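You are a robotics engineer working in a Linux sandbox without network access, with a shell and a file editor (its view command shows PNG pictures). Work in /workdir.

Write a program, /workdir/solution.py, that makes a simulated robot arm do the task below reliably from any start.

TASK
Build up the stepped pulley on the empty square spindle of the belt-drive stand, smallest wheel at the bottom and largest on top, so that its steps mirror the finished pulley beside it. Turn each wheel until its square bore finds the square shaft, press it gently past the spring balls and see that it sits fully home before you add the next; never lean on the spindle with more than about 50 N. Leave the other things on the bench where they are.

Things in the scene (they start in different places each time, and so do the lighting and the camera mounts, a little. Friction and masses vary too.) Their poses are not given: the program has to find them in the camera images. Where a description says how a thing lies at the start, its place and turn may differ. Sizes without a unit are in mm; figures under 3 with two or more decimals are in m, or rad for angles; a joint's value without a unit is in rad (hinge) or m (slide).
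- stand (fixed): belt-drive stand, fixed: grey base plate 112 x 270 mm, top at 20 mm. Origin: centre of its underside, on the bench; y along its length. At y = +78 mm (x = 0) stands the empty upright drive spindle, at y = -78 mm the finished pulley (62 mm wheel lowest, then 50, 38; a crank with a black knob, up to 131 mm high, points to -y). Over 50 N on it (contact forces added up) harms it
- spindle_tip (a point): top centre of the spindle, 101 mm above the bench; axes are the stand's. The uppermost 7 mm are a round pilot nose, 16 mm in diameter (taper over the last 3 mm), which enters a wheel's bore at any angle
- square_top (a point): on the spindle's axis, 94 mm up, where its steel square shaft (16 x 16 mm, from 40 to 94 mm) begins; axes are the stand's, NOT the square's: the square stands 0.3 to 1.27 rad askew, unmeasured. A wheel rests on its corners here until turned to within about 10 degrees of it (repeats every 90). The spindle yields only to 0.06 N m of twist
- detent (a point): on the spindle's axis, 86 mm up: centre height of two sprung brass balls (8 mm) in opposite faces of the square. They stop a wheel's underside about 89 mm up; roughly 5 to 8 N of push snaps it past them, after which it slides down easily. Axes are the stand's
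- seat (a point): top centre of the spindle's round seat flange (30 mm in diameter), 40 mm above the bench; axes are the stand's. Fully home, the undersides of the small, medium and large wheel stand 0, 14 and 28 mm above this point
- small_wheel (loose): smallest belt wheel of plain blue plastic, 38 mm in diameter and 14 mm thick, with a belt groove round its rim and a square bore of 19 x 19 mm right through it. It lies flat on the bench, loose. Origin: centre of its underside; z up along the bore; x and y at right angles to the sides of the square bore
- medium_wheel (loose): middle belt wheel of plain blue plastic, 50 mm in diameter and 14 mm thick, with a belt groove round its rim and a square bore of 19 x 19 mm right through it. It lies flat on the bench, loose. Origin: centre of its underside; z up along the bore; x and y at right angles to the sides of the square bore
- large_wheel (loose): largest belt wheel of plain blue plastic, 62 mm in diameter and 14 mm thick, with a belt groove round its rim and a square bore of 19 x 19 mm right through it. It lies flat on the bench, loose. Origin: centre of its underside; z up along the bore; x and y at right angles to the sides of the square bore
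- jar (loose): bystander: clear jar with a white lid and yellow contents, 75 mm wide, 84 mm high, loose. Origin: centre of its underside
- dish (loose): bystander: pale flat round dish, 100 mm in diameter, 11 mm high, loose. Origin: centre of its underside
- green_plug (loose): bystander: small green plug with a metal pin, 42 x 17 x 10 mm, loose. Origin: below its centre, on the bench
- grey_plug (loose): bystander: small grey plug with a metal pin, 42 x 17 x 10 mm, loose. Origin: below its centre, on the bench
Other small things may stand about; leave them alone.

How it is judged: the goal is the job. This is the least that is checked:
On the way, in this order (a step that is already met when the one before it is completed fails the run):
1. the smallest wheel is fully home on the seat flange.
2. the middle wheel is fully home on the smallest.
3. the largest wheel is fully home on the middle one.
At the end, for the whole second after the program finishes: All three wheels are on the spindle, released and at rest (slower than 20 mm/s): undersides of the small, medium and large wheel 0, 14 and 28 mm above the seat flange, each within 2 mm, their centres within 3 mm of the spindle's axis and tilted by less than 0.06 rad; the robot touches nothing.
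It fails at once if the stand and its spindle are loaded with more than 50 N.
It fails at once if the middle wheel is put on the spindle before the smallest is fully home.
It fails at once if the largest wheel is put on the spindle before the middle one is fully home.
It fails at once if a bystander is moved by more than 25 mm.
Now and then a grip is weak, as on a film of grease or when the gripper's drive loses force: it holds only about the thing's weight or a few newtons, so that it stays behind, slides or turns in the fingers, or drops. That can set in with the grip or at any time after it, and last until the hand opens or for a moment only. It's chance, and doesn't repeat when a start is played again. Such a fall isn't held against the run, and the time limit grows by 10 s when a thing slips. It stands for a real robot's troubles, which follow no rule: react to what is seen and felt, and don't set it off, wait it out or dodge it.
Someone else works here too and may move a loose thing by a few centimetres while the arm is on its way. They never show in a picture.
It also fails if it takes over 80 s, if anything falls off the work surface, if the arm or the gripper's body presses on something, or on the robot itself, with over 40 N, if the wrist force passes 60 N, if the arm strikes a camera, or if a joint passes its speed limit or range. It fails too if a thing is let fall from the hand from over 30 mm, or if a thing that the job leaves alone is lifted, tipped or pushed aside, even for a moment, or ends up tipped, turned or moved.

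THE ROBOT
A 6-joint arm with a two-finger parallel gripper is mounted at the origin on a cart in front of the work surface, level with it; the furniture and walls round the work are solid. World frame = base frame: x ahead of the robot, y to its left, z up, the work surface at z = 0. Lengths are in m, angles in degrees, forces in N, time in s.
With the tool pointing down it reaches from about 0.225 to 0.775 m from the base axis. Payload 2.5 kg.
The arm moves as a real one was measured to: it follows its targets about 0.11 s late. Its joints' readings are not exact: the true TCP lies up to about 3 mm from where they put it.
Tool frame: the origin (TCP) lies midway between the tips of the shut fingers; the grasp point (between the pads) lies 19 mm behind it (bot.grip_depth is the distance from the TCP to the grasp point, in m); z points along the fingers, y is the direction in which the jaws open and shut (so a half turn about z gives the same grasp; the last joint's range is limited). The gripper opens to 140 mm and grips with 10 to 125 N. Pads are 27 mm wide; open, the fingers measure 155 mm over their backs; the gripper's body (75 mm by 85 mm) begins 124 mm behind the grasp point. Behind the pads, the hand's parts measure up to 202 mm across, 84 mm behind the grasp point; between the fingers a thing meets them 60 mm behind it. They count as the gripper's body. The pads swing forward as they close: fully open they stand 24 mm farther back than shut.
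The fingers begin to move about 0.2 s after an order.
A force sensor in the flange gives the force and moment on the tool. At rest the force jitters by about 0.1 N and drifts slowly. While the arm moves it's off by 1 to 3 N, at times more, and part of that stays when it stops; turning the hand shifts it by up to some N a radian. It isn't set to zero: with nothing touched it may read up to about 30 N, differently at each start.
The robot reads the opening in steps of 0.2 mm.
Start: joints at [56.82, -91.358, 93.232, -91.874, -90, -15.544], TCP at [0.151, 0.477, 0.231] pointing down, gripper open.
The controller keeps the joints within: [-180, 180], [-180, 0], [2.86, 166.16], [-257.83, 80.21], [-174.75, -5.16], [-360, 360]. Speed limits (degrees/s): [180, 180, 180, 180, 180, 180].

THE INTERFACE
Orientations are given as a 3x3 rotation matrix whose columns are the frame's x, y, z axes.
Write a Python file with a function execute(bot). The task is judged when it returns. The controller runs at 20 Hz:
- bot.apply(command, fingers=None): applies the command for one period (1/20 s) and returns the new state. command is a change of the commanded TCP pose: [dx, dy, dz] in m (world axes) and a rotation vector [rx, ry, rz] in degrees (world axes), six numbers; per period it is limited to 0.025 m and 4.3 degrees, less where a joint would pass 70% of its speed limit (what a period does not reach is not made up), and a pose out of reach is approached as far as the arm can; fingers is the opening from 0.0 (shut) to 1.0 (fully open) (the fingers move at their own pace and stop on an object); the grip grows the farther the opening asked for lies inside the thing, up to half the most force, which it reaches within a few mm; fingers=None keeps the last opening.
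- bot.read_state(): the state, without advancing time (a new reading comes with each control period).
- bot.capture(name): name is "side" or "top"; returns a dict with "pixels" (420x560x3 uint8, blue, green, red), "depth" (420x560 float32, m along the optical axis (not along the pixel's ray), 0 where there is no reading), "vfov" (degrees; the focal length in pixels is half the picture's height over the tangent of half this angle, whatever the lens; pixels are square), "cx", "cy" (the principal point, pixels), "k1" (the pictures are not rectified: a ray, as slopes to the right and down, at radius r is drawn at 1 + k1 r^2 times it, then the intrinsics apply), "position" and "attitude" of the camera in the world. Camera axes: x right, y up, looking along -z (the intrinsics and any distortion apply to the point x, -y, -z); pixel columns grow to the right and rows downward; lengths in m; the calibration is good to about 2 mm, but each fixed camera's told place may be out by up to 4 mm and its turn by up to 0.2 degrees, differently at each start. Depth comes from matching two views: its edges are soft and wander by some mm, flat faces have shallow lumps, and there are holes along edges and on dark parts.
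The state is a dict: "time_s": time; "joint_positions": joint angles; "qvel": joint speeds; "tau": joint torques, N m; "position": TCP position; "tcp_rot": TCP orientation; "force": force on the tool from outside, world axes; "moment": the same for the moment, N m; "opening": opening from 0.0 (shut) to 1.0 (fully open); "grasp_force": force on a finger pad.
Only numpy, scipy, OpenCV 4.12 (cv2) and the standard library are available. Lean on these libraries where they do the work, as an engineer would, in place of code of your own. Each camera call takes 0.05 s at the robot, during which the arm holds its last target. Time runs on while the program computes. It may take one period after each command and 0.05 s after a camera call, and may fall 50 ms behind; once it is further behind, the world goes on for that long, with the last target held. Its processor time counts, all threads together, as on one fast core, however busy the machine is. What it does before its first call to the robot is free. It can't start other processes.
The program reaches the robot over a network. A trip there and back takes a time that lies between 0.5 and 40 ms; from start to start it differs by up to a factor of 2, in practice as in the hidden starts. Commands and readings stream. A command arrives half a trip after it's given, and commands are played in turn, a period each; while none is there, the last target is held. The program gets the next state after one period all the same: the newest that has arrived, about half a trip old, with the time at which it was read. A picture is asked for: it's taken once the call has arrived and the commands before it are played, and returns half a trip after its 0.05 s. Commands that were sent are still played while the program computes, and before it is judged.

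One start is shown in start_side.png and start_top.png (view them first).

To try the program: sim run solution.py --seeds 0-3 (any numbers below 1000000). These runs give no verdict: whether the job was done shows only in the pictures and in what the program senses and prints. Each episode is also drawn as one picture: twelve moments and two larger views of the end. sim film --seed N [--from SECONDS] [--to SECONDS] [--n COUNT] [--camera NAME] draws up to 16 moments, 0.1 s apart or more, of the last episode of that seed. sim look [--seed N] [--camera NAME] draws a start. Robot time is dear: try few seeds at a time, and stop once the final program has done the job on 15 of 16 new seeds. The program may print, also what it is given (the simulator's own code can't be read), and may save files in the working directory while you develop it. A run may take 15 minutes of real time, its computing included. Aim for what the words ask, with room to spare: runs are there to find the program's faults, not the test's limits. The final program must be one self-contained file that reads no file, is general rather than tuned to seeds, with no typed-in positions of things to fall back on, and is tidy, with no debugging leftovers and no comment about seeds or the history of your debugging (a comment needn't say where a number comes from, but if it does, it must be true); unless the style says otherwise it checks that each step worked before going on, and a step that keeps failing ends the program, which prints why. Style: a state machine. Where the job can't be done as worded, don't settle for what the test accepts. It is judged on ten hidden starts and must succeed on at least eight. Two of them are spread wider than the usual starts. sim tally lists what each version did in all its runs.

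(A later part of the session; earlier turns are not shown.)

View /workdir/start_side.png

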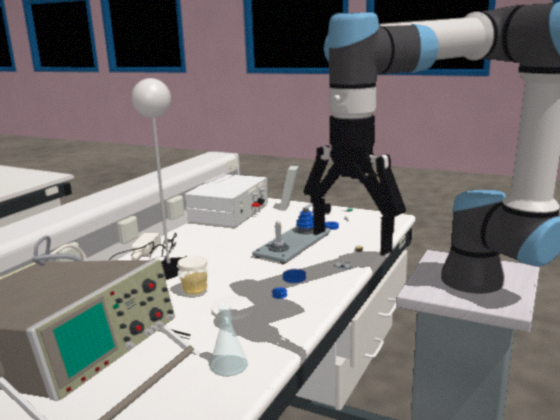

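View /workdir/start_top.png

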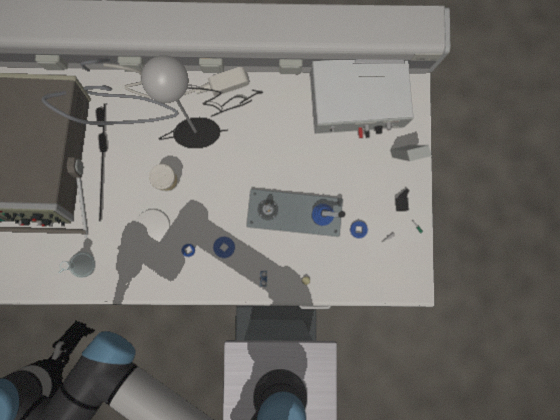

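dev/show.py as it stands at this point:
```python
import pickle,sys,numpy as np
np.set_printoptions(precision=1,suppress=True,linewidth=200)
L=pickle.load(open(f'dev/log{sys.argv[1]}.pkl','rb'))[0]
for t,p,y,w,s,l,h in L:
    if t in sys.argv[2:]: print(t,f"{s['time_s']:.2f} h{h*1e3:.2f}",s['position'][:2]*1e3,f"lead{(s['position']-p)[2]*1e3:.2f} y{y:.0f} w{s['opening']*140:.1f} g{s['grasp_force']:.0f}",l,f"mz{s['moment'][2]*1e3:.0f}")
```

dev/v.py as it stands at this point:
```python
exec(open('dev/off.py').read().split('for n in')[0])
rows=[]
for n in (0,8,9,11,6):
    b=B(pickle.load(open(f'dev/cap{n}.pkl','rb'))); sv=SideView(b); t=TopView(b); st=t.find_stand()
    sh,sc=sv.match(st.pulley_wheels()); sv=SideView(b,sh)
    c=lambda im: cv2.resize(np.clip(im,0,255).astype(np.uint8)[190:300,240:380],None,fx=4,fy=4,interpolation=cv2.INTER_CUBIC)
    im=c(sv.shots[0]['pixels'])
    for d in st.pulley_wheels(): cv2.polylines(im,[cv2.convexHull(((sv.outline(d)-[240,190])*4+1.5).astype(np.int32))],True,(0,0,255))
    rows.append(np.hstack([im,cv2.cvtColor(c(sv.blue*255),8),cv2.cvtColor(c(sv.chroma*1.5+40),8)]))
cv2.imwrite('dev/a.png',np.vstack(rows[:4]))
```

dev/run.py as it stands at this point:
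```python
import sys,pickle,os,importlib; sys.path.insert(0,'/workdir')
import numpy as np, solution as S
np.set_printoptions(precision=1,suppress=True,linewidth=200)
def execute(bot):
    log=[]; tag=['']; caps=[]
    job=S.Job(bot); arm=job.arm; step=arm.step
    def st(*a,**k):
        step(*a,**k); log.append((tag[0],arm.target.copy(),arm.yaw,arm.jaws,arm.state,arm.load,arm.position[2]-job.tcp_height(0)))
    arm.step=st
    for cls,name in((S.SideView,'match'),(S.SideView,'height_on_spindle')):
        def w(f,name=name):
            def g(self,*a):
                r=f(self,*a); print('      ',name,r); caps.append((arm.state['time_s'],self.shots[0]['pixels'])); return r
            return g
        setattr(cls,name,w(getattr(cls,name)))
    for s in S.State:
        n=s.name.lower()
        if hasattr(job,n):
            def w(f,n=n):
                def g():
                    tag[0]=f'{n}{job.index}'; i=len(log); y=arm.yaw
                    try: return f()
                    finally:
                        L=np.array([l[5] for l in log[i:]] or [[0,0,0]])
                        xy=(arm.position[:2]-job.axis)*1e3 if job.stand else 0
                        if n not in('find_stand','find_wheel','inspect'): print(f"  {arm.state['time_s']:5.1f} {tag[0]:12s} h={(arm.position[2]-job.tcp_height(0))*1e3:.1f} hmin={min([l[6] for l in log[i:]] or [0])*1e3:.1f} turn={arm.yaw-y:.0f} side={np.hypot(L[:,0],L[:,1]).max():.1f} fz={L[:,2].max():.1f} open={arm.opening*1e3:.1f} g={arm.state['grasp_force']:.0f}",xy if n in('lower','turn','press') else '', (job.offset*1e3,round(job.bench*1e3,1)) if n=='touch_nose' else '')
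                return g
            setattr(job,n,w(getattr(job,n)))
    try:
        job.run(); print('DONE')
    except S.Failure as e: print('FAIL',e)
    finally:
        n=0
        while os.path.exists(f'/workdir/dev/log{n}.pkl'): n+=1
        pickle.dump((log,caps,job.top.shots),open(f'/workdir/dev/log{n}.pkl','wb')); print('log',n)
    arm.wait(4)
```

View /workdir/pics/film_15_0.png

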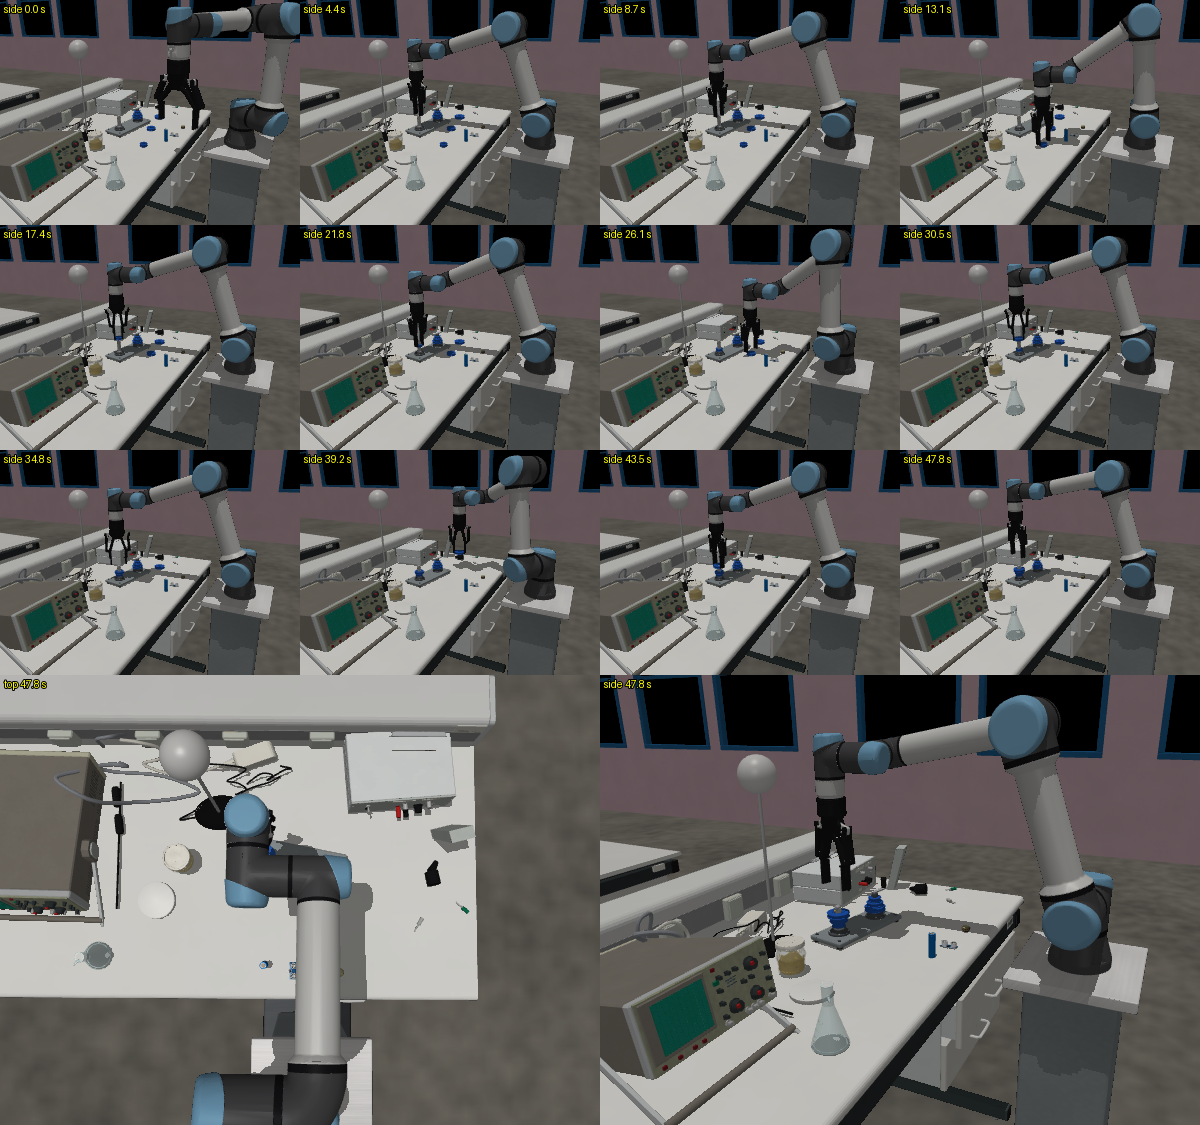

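```bash
cd /workdir; time sim run dev/run.py --seeds 1-6 | grep -v -E "approach|release" | sed 's/np.float64//; s/array//' | cut -c1-130
```

```text
seed 1: ran (46.33 s)
  peaks (forces smoothed over 0.04 s; joint_speed as a share of its limit): {'wrist_N': 20.65, 'joint_speed': 0.54}
  printed:
           match (([ 0.5, -0.8]), 0.9505793452262878)
        3.7 touch_tip0   h=100.4 hmin=102.3 turn=0 side=4.0 fz=11.6 open=-0.0 g=6  
        9.9 touch_nose0  h=94.5 hmin=94.4 turn=-90 side=7.3 fz=2.7 open=38.0 g=0  (([ 4.3, -5.6]), (1.9))
           match (([ 0.5, -0.8]), 0.9142247438430786)
       14.4 grasp0       h=0.4 hmin=-0.0 turn=0 side=0.8 fz=6.6 open=33.7 g=62  
       16.8 carry0       h=122.1 hmin=0.5 turn=14 side=0.5 fz=4.1 open=33.7 g=61  
       18.8 lower0       h=91.8 hmin=91.8 turn=0 side=1.7 fz=4.2 open=33.7 g=61 [ 0.1 -0.4] 
       21.7 press0       h=40.4 hmin=40.3 turn=0 side=7.9 fz=21.4 open=33.7 g=63 [ 0.2 -1. ] 
           height_on_spindle 0.04000000000000001
    22.8 s, small wheel is home
           match (([-0.2, -0.2]), 0.9289886951446533)
       26.4 grasp1       h=0.5 hmin=-0.0 turn=0 side=3.4 fz=10.2 open=46.0 g=61  
       29.2 carry1       h=122.4 hmin=0.5 turn=-36 side=1.9 fz=7.8 open=45.8 g=62  
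       31.1 lower1       h=91.7 hmin=91.7 turn=0 side=1.3 fz=1.5 open=45.8 g=62 [0.1 0.2] 
       33.4 press1       h=54.6 hmin=54.5 turn=0 side=8.0 fz=20.7 open=45.8 g=63 [0.2 0.3] 
           height_on_spindle 0.052000000000000005
    34.5 s, medium wheel is home
           match (([ 0. , -0.8]), 0.9472986459732056)
       37.9 grasp2       h=0.6 hmin=0.0 turn=0 side=4.7 fz=12.1 open=58.1 g=62  
       40.0 carry2       h=122.7 hmin=0.6 turn=38 side=3.0 fz=10.4 open=57.9 g=63  
       42.0 lower2       h=91.8 hmin=91.8 turn=0 side=1.6 fz=2.1 open=57.9 g=63 [ 0.3 -0.2] 
       43.8 press2       h=68.7 hmin=68.6 turn=0 side=8.1 fz=19.2 open=57.9 g=64 [ 0.6 -0.4] 
           height_on_spindle 0.06899999999999996
    44.8 s, large wheel is home
    DONE
    log 2
seed 2: ran (64.4 s)
  peaks (forces smoothed over 0.04 s; joint_speed as a share of its limit): {'wrist_N': 16.34, 'joint_speed': 0.54}; upsets: ['sma
  printed:
           match (([-1.5,  2.5]), 0.9221441745758057)
        4.0 touch_tip0   h=100.6 hmin=102.6 turn=0 side=3.5 fz=9.0 open=0.0 g=4  
       11.0 touch_nose0  h=94.5 hmin=94.4 turn=-90 side=10.4 fz=5.0 open=38.0 g=0  (([-2.6, -0.1]), (2.0))
           match (([-4.2, -2.8]), 0.9265888333320618)
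    13.1 s, small wheel: not seen where it lay; next LOOK_AGAIN
           height_on_spindle None
       15.3 look_again0  h=227.7 hmin=61.2 turn=0 side=0.6 fz=1.4 open=59.9 g=0  
           match (([ 0.2, -0.5]), 0.9351685643196106)
       19.6 grasp0       h=0.4 hmin=0.0 turn=0 side=3.0 fz=9.5 open=33.7 g=61  
       22.2 carry0       h=122.1 hmin=0.5 turn=40 side=1.6 fz=7.4 open=37.7 g=3  
       24.2 lower0       h=91.7 hmin=91.7 turn=0 side=0.5 fz=1.8 open=37.7 g=3 [ 0. -0.] 
    25.6 s, small wheel: stuck above its home; next TURN
       25.6 press0       h=88.2 hmin=87.7 turn=0 side=2.1 fz=15.3 open=34.2 g=63 [ 0. -0.] 
       26.6 turn0        h=86.9 hmin=86.9 turn=26 side=0.8 fz=4.8 open=34.2 g=62 [-0.2 -0. ] 
       29.3 press0       h=36.8 hmin=36.8 turn=0 side=3.8 fz=8.7 open=34.2 g=62 [-0.3  0.2] 
           height_on_spindle 0.04000000000000001
    30.4 s, small wheel: not fully home; next REGRIP
           height_on_spindle 0.04000000000000001
       32.8 regrip0      h=42.4 hmin=42.0 turn=0 side=0.4 fz=4.1 open=33.5 g=62  
       33.2 press0       h=42.2 hmin=42.2 turn=0 side=5.5 fz=16.3 open=33.5 g=63 [ 0.3 -0.1] 
           height_on_spindle 0.04000000000000001
    34.3 s, small wheel is home
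           match (([ 0.5, -0.8]), 0.9584826827049255)
       37.7 grasp1       h=0.5 hmin=0.0 turn=0 side=1.6 fz=8.7 open=45.8 g=62  
    38.6 s, medium wheel: slipped out of the hand; next LOOK_AGAIN
       38.6 carry1       h=140.8 hmin=0.5 turn=0 side=0.9 fz=6.7 open=38.0 g=0  
           height_on_spindle None
       40.4 look_again1  h=228.4 hmin=145.0 turn=0 side=0.6 fz=1.0 open=38.0 g=0  
           match (([ 0.5, -0.8]), 0.9608666300773621)
       44.6 grasp1       h=0.5 hmin=0.0 turn=0 side=1.6 fz=7.9 open=45.8 g=62  
       47.2 carry1       h=122.4 hmin=0.6 turn=21 side=1.0 fz=6.9 open=45.8 g=62  
       49.1 lower1       h=91.6 hmin=91.6 turn=0 side=0.3 fz=0.7 open=45.8 g=62 [-0.  0.] 
       51.4 press1       h=54.6 hmin=54.6 turn=0 side=5.3 fz=16.1 open=45.8 g=63 [ 1.  -0.1] 
           height_on_spindle 0.05600000000000001
    52.5 s, medium wheel is home
           match (([ 0.2, -0.8]), 0.9518612623214722)
       55.9 grasp2       h=0.6 hmin=-0.0 turn=0 side=2.3 fz=10.1 open=57.9 g=63  
       58.1 carry2       h=122.7 hmin=0.6 turn=-21 side=1.1 fz=8.3 open=57.9 g=63  
       60.0 lower2       h=91.6 hmin=91.6 turn=0 side=0.3 fz=1.2 open=57.9 g=63 [-0.  0.] 
       61.8 press2       h=68.8 hmin=68.7 turn=0 side=4.7 fz=15.4 open=57.9 g=64 [ 0.4 -0.2] 
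           height_on_spindle 0.06999999999999995
    62.8 s, large wheel is home
    DONE
    log 5
seed 3: ran (49.19 s)
  peaks (forces smoothed over 0.04 s; joint_speed as a share of its limit): {'wrist_N': 15.57, 'joint_speed': 0.45}; upsets: ['sma
  printed:
           match (([-0.5, -1.2]), 0.9391481876373291)
        3.7 touch_tip0   h=100.6 hmin=102.5 turn=0 side=3.6 fz=8.8 open=-0.0 g=4  
       10.9 touch_nose0  h=94.5 hmin=94.4 turn=-90 side=9.7 fz=4.8 open=38.0 g=0  (([1.2, 3.8]), (1.9))
           match (([0.5, 4. ]), 0.9116459488868713)
    12.7 s, small wheel: not seen where it lay; next LOOK_AGAIN
           height_on_spindle None
       15.2 look_again0  h=228.1 hmin=61.1 turn=0 side=0.6 fz=1.9 open=59.9 g=0  
           match (([0. , 0.2]), 0.8849728107452393)
       19.5 grasp0       h=0.4 hmin=-0.0 turn=0 side=2.9 fz=9.0 open=33.7 g=62  
       21.8 carry0       h=122.1 hmin=0.5 turn=-43 side=1.6 fz=6.8 open=33.7 g=61  
       23.7 lower0       h=91.6 hmin=91.6 turn=0 side=0.1 fz=0.9 open=33.7 g=61 [-0. -0.] 
       26.6 press0       h=40.6 hmin=40.6 turn=0 side=4.5 fz=15.8 open=33.7 g=63 [ 0.4 -0.7] 
           height_on_spindle None
    27.7 s, small wheel: not seen on the spindle; next LOOK_AGAIN
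           height_on_spindle None
       30.1 look_again0  h=228.1 hmin=146.3 turn=0 side=0.4 fz=2.0 open=59.9 g=0  
    30.1 s, small wheel: not found on the bench; next LOOK_AGAIN
           height_on_spindle 0.04000000000000001
    30.4 s, small wheel: left on the spindle; next REGRIP
       30.4 look_again0  h=228.7 hmin=228.7 turn=0 side=0.0 fz=-0.5 open=59.9 g=0  
           height_on_spindle None
    32.7 s, small wheel: not seen on the spindle; next LOOK_AGAIN
       32.7 regrip0      h=148.1 hmin=148.1 turn=0 side=0.4 fz=1.1 open=59.9 g=0  
           height_on_spindle None
       35.1 look_again0  h=228.1 hmin=147.5 turn=0 side=0.5 fz=1.7 open=59.9 g=0  
    35.1 s, small wheel: not found on the bench; next LOOK_AGAIN
           height_on_spindle 0.04000000000000001
    35.4 s, small wheel: left on the spindle; next REGRIP
       35.4 look_again0  h=228.7 hmin=228.7 turn=0 side=0.0 fz=0.8 open=59.9 g=0  
           height_on_spindle None
    37.7 s, small wheel: not seen on the spindle; next LOOK_AGAIN
       37.7 regrip0      h=148.1 hmin=148.1 turn=0 side=0.4 fz=1.4 open=59.9 g=0  
           height_on_spindle None
       40.1 look_again0  h=228.1 hmin=147.5 turn=0 side=0.5 fz=1.6 open=59.9 g=0  
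    40.1 s, small wheel: not found on the bench; next LOOK_AGAIN
           height_on_spindle 0.04000000000000001
    40.3 s, small wheel: left on the spindle; next REGRIP
       40.3 look_again0  h=228.7 hmin=228.7 turn=0 side=0.0 fz=0.0 open=59.9 g=0  
           height_on_spindle None
    42.6 s, small wheel: not seen on the spindle; next LOOK_AGAIN
       42.6 regrip0      h=148.1 hmin=148.1 turn=0 side=0.4 fz=1.8 open=59.9 g=0  
           height_on_spindle None
       45.1 look_again0  h=228.1 hmin=147.5 turn=0 side=0.4 fz=1.4 open=59.9 g=0  
    45.1 s, small wheel: not found on the bench; next LOOK_AGAIN
           height_on_spindle 0.04000000000000001
    45.3 s, small wheel: left on the spindle; next REGRIP
       45.3 look_again0  h=228.7 hmin=228.7 turn=0 side=0.0 fz=0.1 open=59.9 g=0  
           height_on_spindle None
       47.6 regrip0      h=148.1 hmin=148.1 turn=0 side=0.4 fz=1.5 open=59.9 g=0  
    FAIL small wheel: not seen on the spindle
    log 3
seed 4: ran (47.63 s)
  peaks (forces smoothed over 0.04 s; joint_speed as a share of its limit): {'wrist_N': 15.1, 'joint_speed': 0.45}
  printed:
           match (([-2. ,  1.2]), 0.9341923594474792)
        4.0 touch_tip0   h=100.6 hmin=102.5 turn=0 side=2.4 fz=7.3 open=-0.0 g=4  
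       10.7 touch_nose0  h=94.5 hmin=94.4 turn=-90 side=10.0 fz=4.5 open=38.0 g=0  (([ 5.8, -0.2]), (1.9))
           match (([0.2, 0.2]), 0.8359973430633545)
       14.3 grasp0       h=0.4 hmin=0.0 turn=0 side=0.9 fz=5.6 open=33.7 g=62  
       16.6 carry0       h=123.1 hmin=0.4 turn=-27 side=0.7 fz=5.8 open=33.7 g=61  
       18.4 lower0       h=94.7 hmin=94.5 turn=0 side=2.0 fz=7.1 open=33.7 g=62 [ 0.1 -0. ] 
       19.5 turn0        h=93.3 hmin=93.3 turn=28 side=0.4 fz=4.6 open=33.7 g=61 [-0.2  0. ] 
       22.6 press0       h=40.5 hmin=40.5 turn=0 side=4.7 fz=15.3 open=33.7 g=63 [ 0.2 -0.4] 
           height_on_spindle None
    23.7 s, small wheel: not seen on the spindle; next LOOK_AGAIN
           height_on_spindle None
       26.4 look_again0  h=228.1 hmin=145.7 turn=0 side=0.6 fz=1.7 open=59.9 g=0  
    26.4 s, small wheel: not found on the bench; next LOOK_AGAIN
           height_on_spindle 0.04000000000000001
    26.7 s, small wheel: left on the spindle; next REGRIP
       26.7 look_again0  h=228.8 hmin=228.8 turn=0 side=0.2 fz=0.4 open=59.9 g=0  
           height_on_spindle None
    29.3 s, small wheel: not seen on the spindle; next LOOK_AGAIN
       29.3 regrip0      h=148.1 hmin=148.1 turn=0 side=0.6 fz=1.3 open=59.9 g=0  
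           height_on_spindle None
       32.0 look_again0  h=228.1 hmin=147.5 turn=0 side=0.5 fz=1.1 open=59.9 g=0  
    32.0 s, small wheel: not found on the bench; next LOOK_AGAIN
           height_on_spindle 0.04000000000000001
    32.3 s, small wheel: left on the spindle; next REGRIP
       32.3 look_again0  h=228.8 hmin=228.8 turn=0 side=0.2 fz=-0.6 open=59.9 g=0  
           height_on_spindle None
    34.9 s, small wheel: not seen on the spindle; next LOOK_AGAIN
       34.9 regrip0      h=148.1 hmin=148.1 turn=0 side=0.6 fz=1.6 open=59.9 g=0  
           height_on_spindle None
       37.6 look_again0  h=228.1 hmin=147.5 turn=0 side=0.5 fz=1.6 open=59.9 g=0  
    37.6 s, small wheel: not found on the bench; next LOOK_AGAIN
           height_on_spindle 0.04000000000000001
    37.9 s, small wheel: left on the spindle; next REGRIP
       37.9 look_again0  h=228.8 hmin=228.8 turn=0 side=0.1 fz=-0.7 open=59.9 g=0  
           height_on_spindle None
    40.5 s, small wheel: not seen on the spindle; next LOOK_AGAIN
       40.5 regrip0      h=148.1 hmin=148.1 turn=0 side=0.5 fz=1.3 open=59.9 g=0  
           height_on_spindle None
       43.2 look_again0  h=228.1 hmin=147.5 turn=0 side=0.5 fz=1.3 open=59.9 g=0  
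    43.2 s, small wheel: not found on the bench; next LOOK_AGAIN
           height_on_spindle 0.04000000000000001
    43.4 s, small wheel: left on the spindle; next REGRIP
       43.4 look_again0  h=228.7 hmin=228.7 turn=0 side=0.2 fz=-0.2 open=59.9 g=0  
           height_on_spindle None
       46.0 regrip0      h=148.1 hmin=148.1 turn=0 side=0.5 fz=0.9 open=59.9 g=0  
    FAIL small wheel: not seen on the spindle
    log 4
seed 5: ran (49.86 s)
  peaks (forces smoothed over 0.04 s; joint_speed as a share of its limit): {'wrist_N': 17.11, 'joint_speed': 0.45}
  printed:
           match (([-0.2,  0. ]), 0.9427417516708374)
        3.5 touch_tip0   h=100.6 hmin=102.5 turn=0 side=3.5 fz=8.4 open=-0.0 g=4  
       10.3 touch_nose0  h=94.5 hmin=94.4 turn=-90 side=10.1 fz=4.3 open=38.0 g=0  (([1.6, 0.3]), (1.9))
           match (([0. , 0.2]), 0.8170559406280518)
       14.3 grasp0       h=0.4 hmin=-0.0 turn=0 side=1.3 fz=7.1 open=33.7 g=62  
       17.2 carry0       h=122.1 hmin=0.4 turn=-17 side=0.4 fz=5.7 open=33.7 g=61  
       19.1 lower0       h=91.6 hmin=91.6 turn=0 side=0.2 fz=0.9 open=33.7 g=61 [-0. -0.] 
       21.9 press0       h=40.5 hmin=40.4 turn=0 side=4.0 fz=17.5 open=33.7 g=63 [ 0.2 -0.3] 
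           height_on_spindle 0.04000000000000001
    23.0 s, small wheel is home
           match (([ 0.2, -0.5]), 0.9154853820800781)
       26.3 grasp1       h=0.5 hmin=0.0 turn=0 side=3.1 fz=9.7 open=45.8 g=62  
       28.8 carry1       h=122.4 hmin=0.5 turn=-33 side=1.6 fz=8.3 open=45.8 g=62  
       30.7 lower1       h=91.6 hmin=91.6 turn=0 side=0.6 fz=1.5 open=45.8 g=62 [-0. -0.] 
       33.1 press1       h=54.7 hmin=54.6 turn=0 side=3.9 fz=16.7 open=45.8 g=64 [ 0.6 -0. ] 
           height_on_spindle 0.053000000000000005
    34.2 s, medium wheel is home
           match (([ 0.2, -0.5]), 0.9226332306861877)
       37.4 grasp2       h=0.6 hmin=0.0 turn=0 side=3.6 fz=11.3 open=57.9 g=62  
       39.8 carry2       h=122.7 hmin=0.6 turn=-30 side=1.8 fz=10.2 open=57.9 g=63  
       41.7 lower2       h=91.6 hmin=91.6 turn=0 side=0.4 fz=1.0 open=57.9 g=63 [-0. -0.] 
       43.5 press2       h=68.8 hmin=68.8 turn=0 side=3.4 fz=15.4 open=57.8 g=65 [0.6 0.1] 
           height_on_spindle None
    44.5 s, large wheel: not seen on the spindle; next LOOK_AGAIN
           height_on_spindle 0.06499999999999999
    44.6 s, large wheel: left on the spindle; next REGRIP
       44.6 look_again2  h=148.6 hmin=148.6 turn=0 side=0.1 fz=1.8 open=84.0 g=0  
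           height_on_spindle None
    44.7 s, large wheel: not seen on the spindle; next LOOK_AGAIN
       44.7 regrip2      h=150.0 hmin=150.0 turn=0 side=0.2 fz=-0.2 open=84.0 g=0  
           height_on_spindle 0.06499999999999999
    44.8 s, large wheel: left on the spindle; next REGRIP
       44.8 look_again2  h=150.0 hmin=150.0 turn=0 side=0.1 fz=0.1 open=84.0 g=0  
           height_on_spindle 0.06499999999999999
       46.9 regrip2      h=70.6 hmin=70.0 turn=0 side=0.5 fz=6.2 open=57.8 g=63  
       47.3 press2       h=70.4 hmin=70.4 turn=0 side=3.5 fz=15.2 open=57.8 g=64 [0.5 0.1] 
           height_on_spindle 0.06499999999999999
    48.3 s, large wheel is home
    DONE
    log 6
seed 6: ran (57.48 s)
  peaks (forces smoothed over 0.04 s; joint_speed as a share of its limit): {'wrist_N': 17.43, 'joint_speed': 0.53}
  printed:
           match (([0. , 0.2]), 0.9430744051933289)
        3.8 touch_tip0   h=100.6 hmin=102.5 turn=0 side=3.6 fz=8.2 open=0.0 g=4  
       10.8 touch_nose0  h=94.5 hmin=94.4 turn=-90 side=7.1 fz=2.9 open=38.0 g=0  (([-0. ,  1.7]), (1.9))
           match (([ 0.2, -0.5]), 0.9391282200813293)
       14.3 grasp0       h=0.4 hmin=0.0 turn=0 side=1.1 fz=8.0 open=33.7 g=62  
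       16.2 carry0       h=122.1 hmin=0.4 turn=-19 side=0.7 fz=5.8 open=33.7 g=61  
       18.1 lower0       h=94.7 hmin=94.5 turn=0 side=2.6 fz=7.6 open=33.7 g=62 [ 0.1 -0. ] 
       19.9 turn0        h=93.4 hmin=93.4 turn=45 side=1.1 fz=4.9 open=33.7 g=61 [-0.1  0. ] 
       23.1 press0       h=40.5 hmin=40.4 turn=0 side=4.7 fz=16.7 open=33.7 g=63 [0.7 0. ] 
           height_on_spindle 0.04000000000000001
    24.2 s, small wheel is home
           match (([ 0. , -0.5]), 0.9528043270111084)
       28.2 grasp1       h=0.5 hmin=-0.0 turn=0 side=1.6 fz=8.2 open=45.8 g=62  
       31.2 carry1       h=122.4 hmin=0.5 turn=-8 side=0.9 fz=6.7 open=45.8 g=62  
       33.1 lower1       h=91.6 hmin=91.6 turn=0 side=0.1 fz=1.4 open=45.8 g=62 [-0.  0.] 
       35.5 press1       h=54.6 hmin=54.6 turn=0 side=5.0 fz=16.1 open=45.8 g=64 [0.5 0.1] 
           height_on_spindle 0.05500000000000001
    36.6 s, medium wheel is home
           match (([ 0.2, -0.2]), 0.9549882411956787)
       40.1 grasp2       h=0.6 hmin=0.0 turn=0 side=5.4 fz=14.6 open=58.1 g=61  
    41.0 s, large wheel: slipped out of the hand; next LOOK_AGAIN
       41.0 carry2       h=142.9 hmin=0.6 turn=0 side=3.6 fz=12.7 open=50.0 g=0  
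           height_on_spindle None
       43.5 look_again2  h=230.5 hmin=146.7 turn=0 side=0.5 fz=0.9 open=50.0 g=0  
           match (([0.2, 0. ]), 0.9514117240905762)
       48.4 grasp2       h=0.6 hmin=0.0 turn=0 side=6.5 fz=16.8 open=58.1 g=61  
       51.2 carry2       h=122.7 hmin=0.6 turn=-7 side=4.6 fz=14.5 open=57.9 g=63  
       53.1 lower2       h=91.6 hmin=91.6 turn=0 side=0.2 fz=0.5 open=57.9 g=63 [-0.1  0. ] 
       54.9 press2       h=68.9 hmin=68.8 turn=0 side=4.3 fz=15.4 open=57.9 g=65 [ 0.5 -0.1] 
           height_on_spindle 0.06899999999999996
    55.9 s, large wheel is home
    DONE
    log 7
seed 1 drawn, picture: /workdir/pics/film_21_1.png
seed 2 drawn, picture: /workdir/pics/film_21_2.png
seed 3 drawn, picture: /workdir/pics/film_21_3.png
seed 4 drawn, picture: /workdir/pics/film_21_4.png
seed 5 drawn, picture: /workdir/pics/film_21_5.png
seed 6 drawn, picture: /workdir/pics/film_21_6.png
6 run

real	2m9.290s
user	0m0.028s
sys	0m0.002s
```

```bash
cd /workdir; cat > dev/v.py <<'E'
exec(open('dev/off.py').read().split('for n in')[0])
rows=[]
class B2:
    def __init__(s,shot): s.shot=shot
    def capture(s,n): return s.shot
for n,seed,ks in((3,3,(3,6)),(4,4,(2,5)),(6,5,(4,6)),(5,2,(4,-1))):
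    log,caps,top=pickle.load(open(f'dev/log{n}.pkl','rb')); d=pickle.load(open(f'dev/cap{seed}.pkl','rb')); st=TopView(B(d)).find_stand(); r=[]
    for k in ks:
        sv=SideView(B2(dict(d['side'][0],pixels=caps[k][1]))); u,v=sv.project(at_height(st.spindle,.07)).astype(int)
        c=lambda im: cv2.resize(np.clip(im,0,255).astype(np.uint8)[v-35:v+25,u-25:u+45],None,fx=6,fy=6,interpolation=cv2.INTER_CUBIC)
        r+=[c(caps[k][1]),cv2.cvtColor(c(sv.blue*255),8)]
    rows.append(np.hstack(r))
cv2.imwrite('dev/a.png',np.vstack(rows))
E
python3 dev/v.py; python3 dev/show.py 7 grasp2 carry2 | sed -n 30,56p;  python3 dev/show.py 5 carry0 | awk 'NR%4==0'; python3 dev/show.py 5 press0 turn0 | head -56; python3 dev/show.py 5 carry1 | head -18; sim tally
```

View /workdir/dev/a.png

```text
grasp2 39.83 h0.25 [ 410.9 -110.8] lead0.25 y-86 w84.0 g0 [ 0.1 -0.1  0.1] mz113
grasp2 39.88 h0.08 [ 411.  -110.8] lead0.08 y-86 w84.0 g0 [ 0.1 -0.1  0.1] mz99
grasp2 39.93 h0.03 [ 411.  -110.8] lead0.03 y-86 w76.0 g0 [ 0.1 -0.1  0.1] mz109
grasp2 39.98 h0.00 [ 411.  -110.8] lead0.00 y-86 w63.7 g0 [ 0.1 -0.1  0.2] mz105
grasp2 40.03 h0.57 [ 411.4 -111. ] lead0.57 y-86 w58.1 g61 [-4.4  3.2 14.6] mz115
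grasp2 40.08 h0.57 [ 411.4 -111. ] lead0.57 y-86 w58.1 g61 [-3.7  2.2 14.1] mz108
carry2 40.13 h0.59 [ 411.4 -111. ] lead-0.62 y-86 w58.1 g61 [-3.1  1.8 12.7] mz122
carry2 40.18 h0.73 [ 411.2 -110.9] lead-3.91 y-86 w57.9 g63 [ 0.  -0.1 -1. ] mz121
carry2 40.23 h1.84 [ 410.9 -110.7] lead-8.20 y-86 w59.8 g31 [-0.1  0.  -1.3] mz117
carry2 40.28 h4.79 [ 410.7 -110.6] lead-12.36 y-86 w61.4 g7 [ 0.  -0.  -1.3] mz95
carry2 40.33 h9.60 [ 410.7 -110.6] lead-16.10 y-86 w61.4 g5 [ 0.1 -0.1 -2.3] mz114
carry2 40.38 h16.12 [ 410.8 -110.7] lead-19.31 y-86 w61.4 g2 [ 0.1 -0.1 -2.3] mz109
carry2 40.43 h24.16 [ 410.9 -110.7] lead-21.93 y-86 w51.3 g0 [ 0.1 -0.  -0.5] mz91
carry2 40.48 h33.42 [ 411.  -110.8] lead-23.99 y-86 w50.0 g0 [ 0.1 -0.1 -0.6] mz134
carry2 40.53 h43.67 [ 411.1 -110.8] lead-25.44 y-86 w50.0 g0 [ 0.  -0.1 -0.5] mz126
carry2 40.58 h54.64 [ 411.1 -110.9] lead-26.30 y-86 w50.0 g0 [ 0.1 -0.1 -0.4] mz104
carry2 40.63 h66.09 [ 411.2 -110.9] lead-26.55 y-86 w50.0 g0 [ 0.1 -0.1 -0.5] mz110
carry2 40.68 h77.74 [ 411.3 -111. ] lead-26.21 y-86 w50.0 g0 [ 0.1 -0.1  0.4] mz121
carry2 40.73 h89.34 [ 411.3 -111. ] lead-25.27 y-86 w50.0 g0 [ 0.1 -0.1 -0.2] mz124
carry2 40.78 h100.61 [ 411.3 -111. ] lead-23.73 y-86 w50.0 g0 [ 0.1 -0.1 -0.5] mz98
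carry2 40.83 h111.29 [ 411.3 -111. ] lead-21.60 y-86 w50.0 g0 [ 0.1 -0.1 -0.3] mz109
carry2 40.88 h121.13 [ 411.3 -111. ] lead-18.87 y-86 w50.0 g0 [ 0.1 -0.1  0.6] mz93
carry2 40.93 h129.86 [ 411.3 -111. ] lead-15.55 y-86 w50.0 g0 [-0.  -0.1  0.7] mz131
carry2 40.98 h137.21 [ 411.3 -111. ] lead-11.63 y-86 w50.0 g0 [ 0.1 -0.1  1. ] mz104
carry2 41.03 h142.93 [ 411.3 -111. ] lead-7.11 y-86 w50.0 g0 [ 0.2 -0.2 -0.4] mz121
grasp2 46.70 h63.39 [ 409.9 -109.3] lead3.58 y-131 w84.0 g0 [-0.3  0.2 -0.4] mz401
grasp2 46.75 h61.83 [ 410.1 -109.5] lead7.70 y-131 w84.0 g0 [-0.2  0.1  0.4] mz384
carry0 19.85 h5.22 [448.9 130.8] lead-13.39 y12 w36.4 g20 [-0.   0.  -1.9] mz-53
carry0 20.05 h36.02 [449.2 130.8] lead-25.48 y12 w37.7 g3 [-0.   0.1 -1. ] mz-46
carry0 20.25 h82.58 [449.5 130.8] lead-26.66 y12 w37.7 g3 [-0.   0.1 -0.6] mz-46
carry0 20.45 h125.64 [449.6 130.8] lead-16.79 y12 w37.7 g3 [-0.   0.   0.7] mz-46
carry0 20.65 h146.10 [449.8 130.6] lead-1.38 y13 w37.7 g3 [-0.3  0.2  0.2] mz-50
carry0 20.85 h147.61 [462.4 123.5] lead0.13 y17 w37.7 g3 [-0.4  0.2 -0.4] mz-47
carry0 21.05 h147.72 [496.  104.7] lead0.24 y25 w37.7 g3 [-0.3  0.1  0.2] mz-59
carry0 21.25 h147.77 [542.7  78.6] lead0.30 y33 w37.7 g3 [-0.3  0.  -0.5] mz-59
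carry0 21.45 h147.73 [593.3  50.1] lead0.26 y42 w37.7 g3 [-0.2 -0.1 -0. ] mz-51
carry0 21.65 h147.58 [638.9  24.4] lead0.10 y49 w37.7 g3 [-0.2 -0.3 -0.1] mz-47
carry0 21.85 h147.37 [670.3   6.6] lead-0.11 y52 w37.7 g3 [-0.1 -0.4 -0.6] mz-73
carry0 22.05 h144.73 [680.4   0.9] lead10.83 y52 w37.7 g3 [-0.4 -0.2  0.7] mz-50
carry0 22.25 h122.10 [680.6   0.8] lead9.10 y52 w37.7 g3 [-0.4 -0.2 -0.7] mz-61
press0 24.30 h91.25 [680.7   0.8] lead1.27 y52 w37.7 g3 [-0.  -0.   1.2] mz-52
press0 24.35 h90.72 [680.7   0.8] lead1.33 y52 w37.7 g3 [ 0.  -0.   1.4] mz-53
press0 24.40 h90.18 [680.7   0.8] lead1.40 y52 w37.7 g3 [-0.  -0.   0.8] mz-55
press0 24.45 h89.59 [680.7   0.8] lead1.40 y52 w37.7 g3 [ 0.  -0.   1.1] mz-51
press0 24.50 h88.98 [680.7   0.8] lead1.40 y52 w37.7 g3 [ 0.  -0.   0.8] mz-56
press0 24.55 h88.38 [680.7   0.8] lead1.40 y52 w37.7 g3 [ 0.  -0.   1.1] mz-58
press0 24.60 h87.91 [680.8   0.8] lead1.52 y52 w34.2 g64 [-2.   0.6 10.9] mz-47
press0 24.65 h87.92 [681.2   0.7] lead1.66 y52 w34.2 g63 [-0.5 -0.  11.5] mz-48
press0 24.70 h87.81 [681.3   0.7] lead1.66 y52 w34.2 g63 [-1.3  0.1 13.4] mz-62
press0 24.75 h87.75 [681.4   0.7] lead1.65 y52 w34.2 g63 [-1.6  0.2 14.5] mz-58
press0 24.80 h87.73 [681.4   0.7] lead1.64 y52 w34.2 g63 [-1.7  0.2 15. ] mz-59
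press0 24.85 h87.70 [681.4   0.7] lead1.62 y52 w34.2 g63 [-1.7  0.2 15.1] mz-57
press0 24.90 h87.71 [681.4   0.7] lead1.61 y52 w34.2 g63 [-1.5  0.2 15.2] mz-57
press0 24.95 h87.71 [681.4   0.7] lead1.62 y52 w34.2 g63 [-1.2  0.1 15.3] mz-57
press0 25.00 h87.72 [681.3   0.7] lead0.56 y52 w34.2 g63 [-0.9  0.1 14.6] mz-60
press0 25.05 h87.89 [681.2   0.7] lead-0.32 y52 w34.2 g63 [ 0.8 -0.2  9. ] mz-57
press0 25.10 h88.15 [681.1   0.7] lead-0.20 y52 w34.2 g62 [ 1.  -0.2  4.2] mz-59
press0 25.15 h88.34 [680.8   0.8] lead-0.00 y52 w34.2 g62 [ 0.4 -0.1  1.4] mz-55
press0 25.20 h88.40 [680.6   0.8] lead0.26 y52 w34.2 g62 [ 0.2 -0.   0.6] mz-57
press0 25.25 h88.39 [680.6   0.8] lead0.45 y52 w34.2 g62 [ 0.3 -0.1  1. ] mz-57
press0 25.30 h88.33 [680.6   0.8] lead0.59 y52 w34.2 g62 [ 0.1 -0.   2. ] mz-55
press0 25.35 h88.26 [680.6   0.8] lead0.49 y52 w34.2 g62 [-0.4  0.   3.3] mz-59
press0 25.40 h88.21 [680.7   0.8] lead0.48 y52 w34.2 g62 [-0.6  0.1  4.3] mz-54
press0 25.45 h88.22 [680.7   0.8] lead0.49 y52 w34.2 g63 [-0.8  0.1  4.1] mz-54
press0 25.50 h88.21 [680.7   0.8] lead0.49 y52 w34.2 g63 [-0.8  0.1  4.5] mz-54
press0 25.55 h88.20 [680.7   0.8] lead0.49 y52 w34.2 g63 [-0.8  0.1  4.5] mz-59
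press0 25.60 h88.20 [680.7   0.8] lead0.49 y52 w34.2 g63 [-0.7  0.1  4.6] mz-62
turn0 25.65 h88.22 [680.7   0.8] lead0.50 y54 w34.2 g63 [-0.7  0.1  4.5] mz-65
turn0 25.70 h88.20 [680.7   0.8] lead0.48 y55 w34.2 g63 [-0.3  0.   4.5] mz-75
turn0 25.75 h88.20 [680.7   0.8] lead0.49 y56 w34.2 g63 [-0.1 -0.   4.8] mz-67
turn0 25.80 h88.20 [680.7   0.8] lead0.48 y57 w34.2 g63 [-0.1 -0.   4.5] mz-60
turn0 25.85 h88.20 [680.7   0.8] lead0.47 y59 w34.2 g63 [-0.1 -0.   4.4] mz-67
turn0 25.90 h88.20 [680.7   0.8] lead0.47 y60 w34.2 g63 [-0.1 -0.   4.1] mz-64
turn0 25.95 h88.18 [680.7   0.8] lead0.47 y61 w34.2 g62 [-0.1 -0.   4.1] mz-71
turn0 26.00 h88.18 [680.7   0.8] lead0.48 y62 w34.2 g62 [-0.1 -0.1  4.5] mz-62
turn0 26.05 h88.16 [680.7   0.8] lead0.46 y64 w34.2 g62 [-0.1 -0.1  4.3] mz-66
turn0 26.10 h88.16 [680.7   0.8] lead0.46 y65 w34.2 g62 [-0.1 -0.1  4. ] mz-66
turn0 26.15 h88.13 [680.7   0.8] lead0.45 y66 w34.2 g62 [-0.1 -0.1  3.6] mz-76
turn0 26.20 h88.11 [680.6   0.8] lead0.46 y67 w34.2 g62 [-0.1 -0.1  3.5] mz-76
turn0 26.25 h88.08 [680.6   0.8] lead0.46 y69 w34.2 g62 [-0.2 -0.1  3.3] mz-72
turn0 26.30 h88.02 [680.6   0.8] lead0.43 y70 w34.2 g62 [-0.2 -0.1  2.5] mz-74
turn0 26.35 h87.96 [680.6   0.8] lead0.43 y71 w34.2 g62 [-0.1  0.1  2.6] mz-60
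turn0 26.40 h87.86 [680.6   0.8] lead0.39 y72 w34.2 g62 [-0.3 -0.2  1.6] mz-61
turn0 26.45 h87.72 [680.5   0.8] lead0.45 y74 w34.2 g62 [ 0.3 -0.7 -0.3] mz-52
turn0 26.50 h87.52 [680.5   0.8] lead0.45 y75 w34.2 g62 [ 0.1 -0.7 -0. ] mz-51
turn0 26.55 h87.33 [680.4   0.8] lead0.46 y76 w34.2 g62 [-0.  -0.6 -0.5] mz-70
turn0 26.60 h87.13 [680.4   0.8] lead0.45 y77 w34.2 g62 [-0.1 -0.4  0. ] mz-65
turn0 26.65 h86.92 [680.4   0.8] lead0.45 y79 w34.2 g62 [-0.1 -0.3  0.4] mz-55
press0 26.70 h86.70 [680.4   0.8] lead0.83 y79 w34.2 g62 [-0.1 -0.3 -0.1] mz-48
press0 26.75 h86.42 [680.4   0.8] lead1.15 y79 w34.2 g62 [-0.2 -0.3  0.6] mz-54
press0 26.80 h85.96 [680.4   0.8] lead1.28 y79 w34.2 g62 [-0.1 -0.3  0.7] mz-51
press0 26.85 h85.40 [680.4   0.8] lead1.32 y79 w34.2 g62 [-0.1 -0.3  1.2] mz-63
press0 26.90 h84.81 [680.4   0.8] lead1.34 y79 w34.2 g62 [-0.1 -0.3  0.8] mz-58
press0 26.95 h84.21 [680.4   0.8] lead1.34 y79 w34.2 g62 [-0.1 -0.3  0.6] mz-59
press0 27.00 h83.61 [680.4   0.8] lead1.34 y79 w34.2 g62 [-0.2 -0.3 -0. ] mz-52
press0 27.05 h83.01 [680.4   0.8] lead1.99 y79 w34.2 g62 [-0.2 -0.2  1.3] mz-58
carry1 37.77 h0.54 [511.1 197.8] lead-0.79 y59 w45.8 g62 [-0.9  0.   6.7] mz-52
carry1 37.82 h0.70 [510.8 197.7] lead-4.40 y59 w45.8 g62 [ 0.1  0.  -0.6] mz-58
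carry1 37.87 h1.95 [510.5 197.7] lead-9.05 y59 w48.0 g27 [ 0.  -0.  -0.9] mz-51
carry1 37.92 h5.19 [510.3 197.6] lead-13.55 y59 w49.5 g4 [-0.  -0.  -1.3] mz-55
carry1 37.97 h10.46 [510.4 197.6] lead-17.55 y59 w49.6 g1 [ 0.   0.  -0.6] mz-53
carry1 38.02 h17.57 [510.4 197.7] lead-20.94 y59 w45.6 g0 [-0.   0.  -0.7] mz-49
carry1 38.07 h26.26 [510.5 197.7] lead-23.65 y59 w38.2 g0 [-0.1  0.  -0.8] mz-54
carry1 38.12 h36.25 [510.6 197.7] lead-25.69 y59 w38.0 g0 [-0.   0.  -2.1] mz-50
carry1 38.17 h47.26 [510.7 197.7] lead-27.00 y59 w38.0 g0 [-0.   0.  -1.4] mz-54
carry1 38.22 h58.95 [510.8 197.7] lead-27.63 y59 w38.0 g0 [ 0. -0. -0.] mz-61
carry1 38.27 h71.03 [510.9 197.7] lead-27.58 y59 w38.0 g0 [ 0.  -0.  -0.3] mz-61
carry1 38.32 h83.19 [511.  197.7] lead-26.82 y59 w38.0 g0 [-0.  -0.   0.6] mz-43
carry1 38.37 h95.13 [511.  197.7] lead-25.38 y59 w38.0 g0 [-0.  -0.   0.3] mz-61
carry1 38.42 h106.55 [511.  197.8] lead-23.22 y59 w38.0 g0 [-0.   0.   0.3] mz-63
carry1 38.47 h117.13 [511.1 197.8] lead-20.39 y59 w38.0 g0 [-0.   0.  -0.7] mz-67
carry1 38.52 h126.58 [511.1 197.8] lead-16.85 y59 w38.0 g0 [-0.  -0.  -0.2] mz-43
carry1 38.57 h134.57 [511.1 197.8] lead-12.63 y59 w38.0 g0 [-0.   0.   0.3] mz-59
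carry1 38.62 h140.81 [511.  197.8] lead-7.71 y59 w38.0 g0 [-0.   0.   0.9] mz-59
version 1, dev/grab.py: 12 runs, on seeds 0-11; peak wrist force 0 N, highest fall 0 mm, largest shift of a thing to be left alone 0 mm
version 2, dev/e1.py: 1 runs, on seeds 0; peak wrist force 60 N, highest fall 0 mm, largest shift of a thing to be left alone 0 mm
version 3, dev/run.py: 8 runs, on seeds 0-6; peak wrist force 21 N, highest fall 2 mm, largest shift of a thing to be left alone 0 mm
The program as it stands hasn't run.
```

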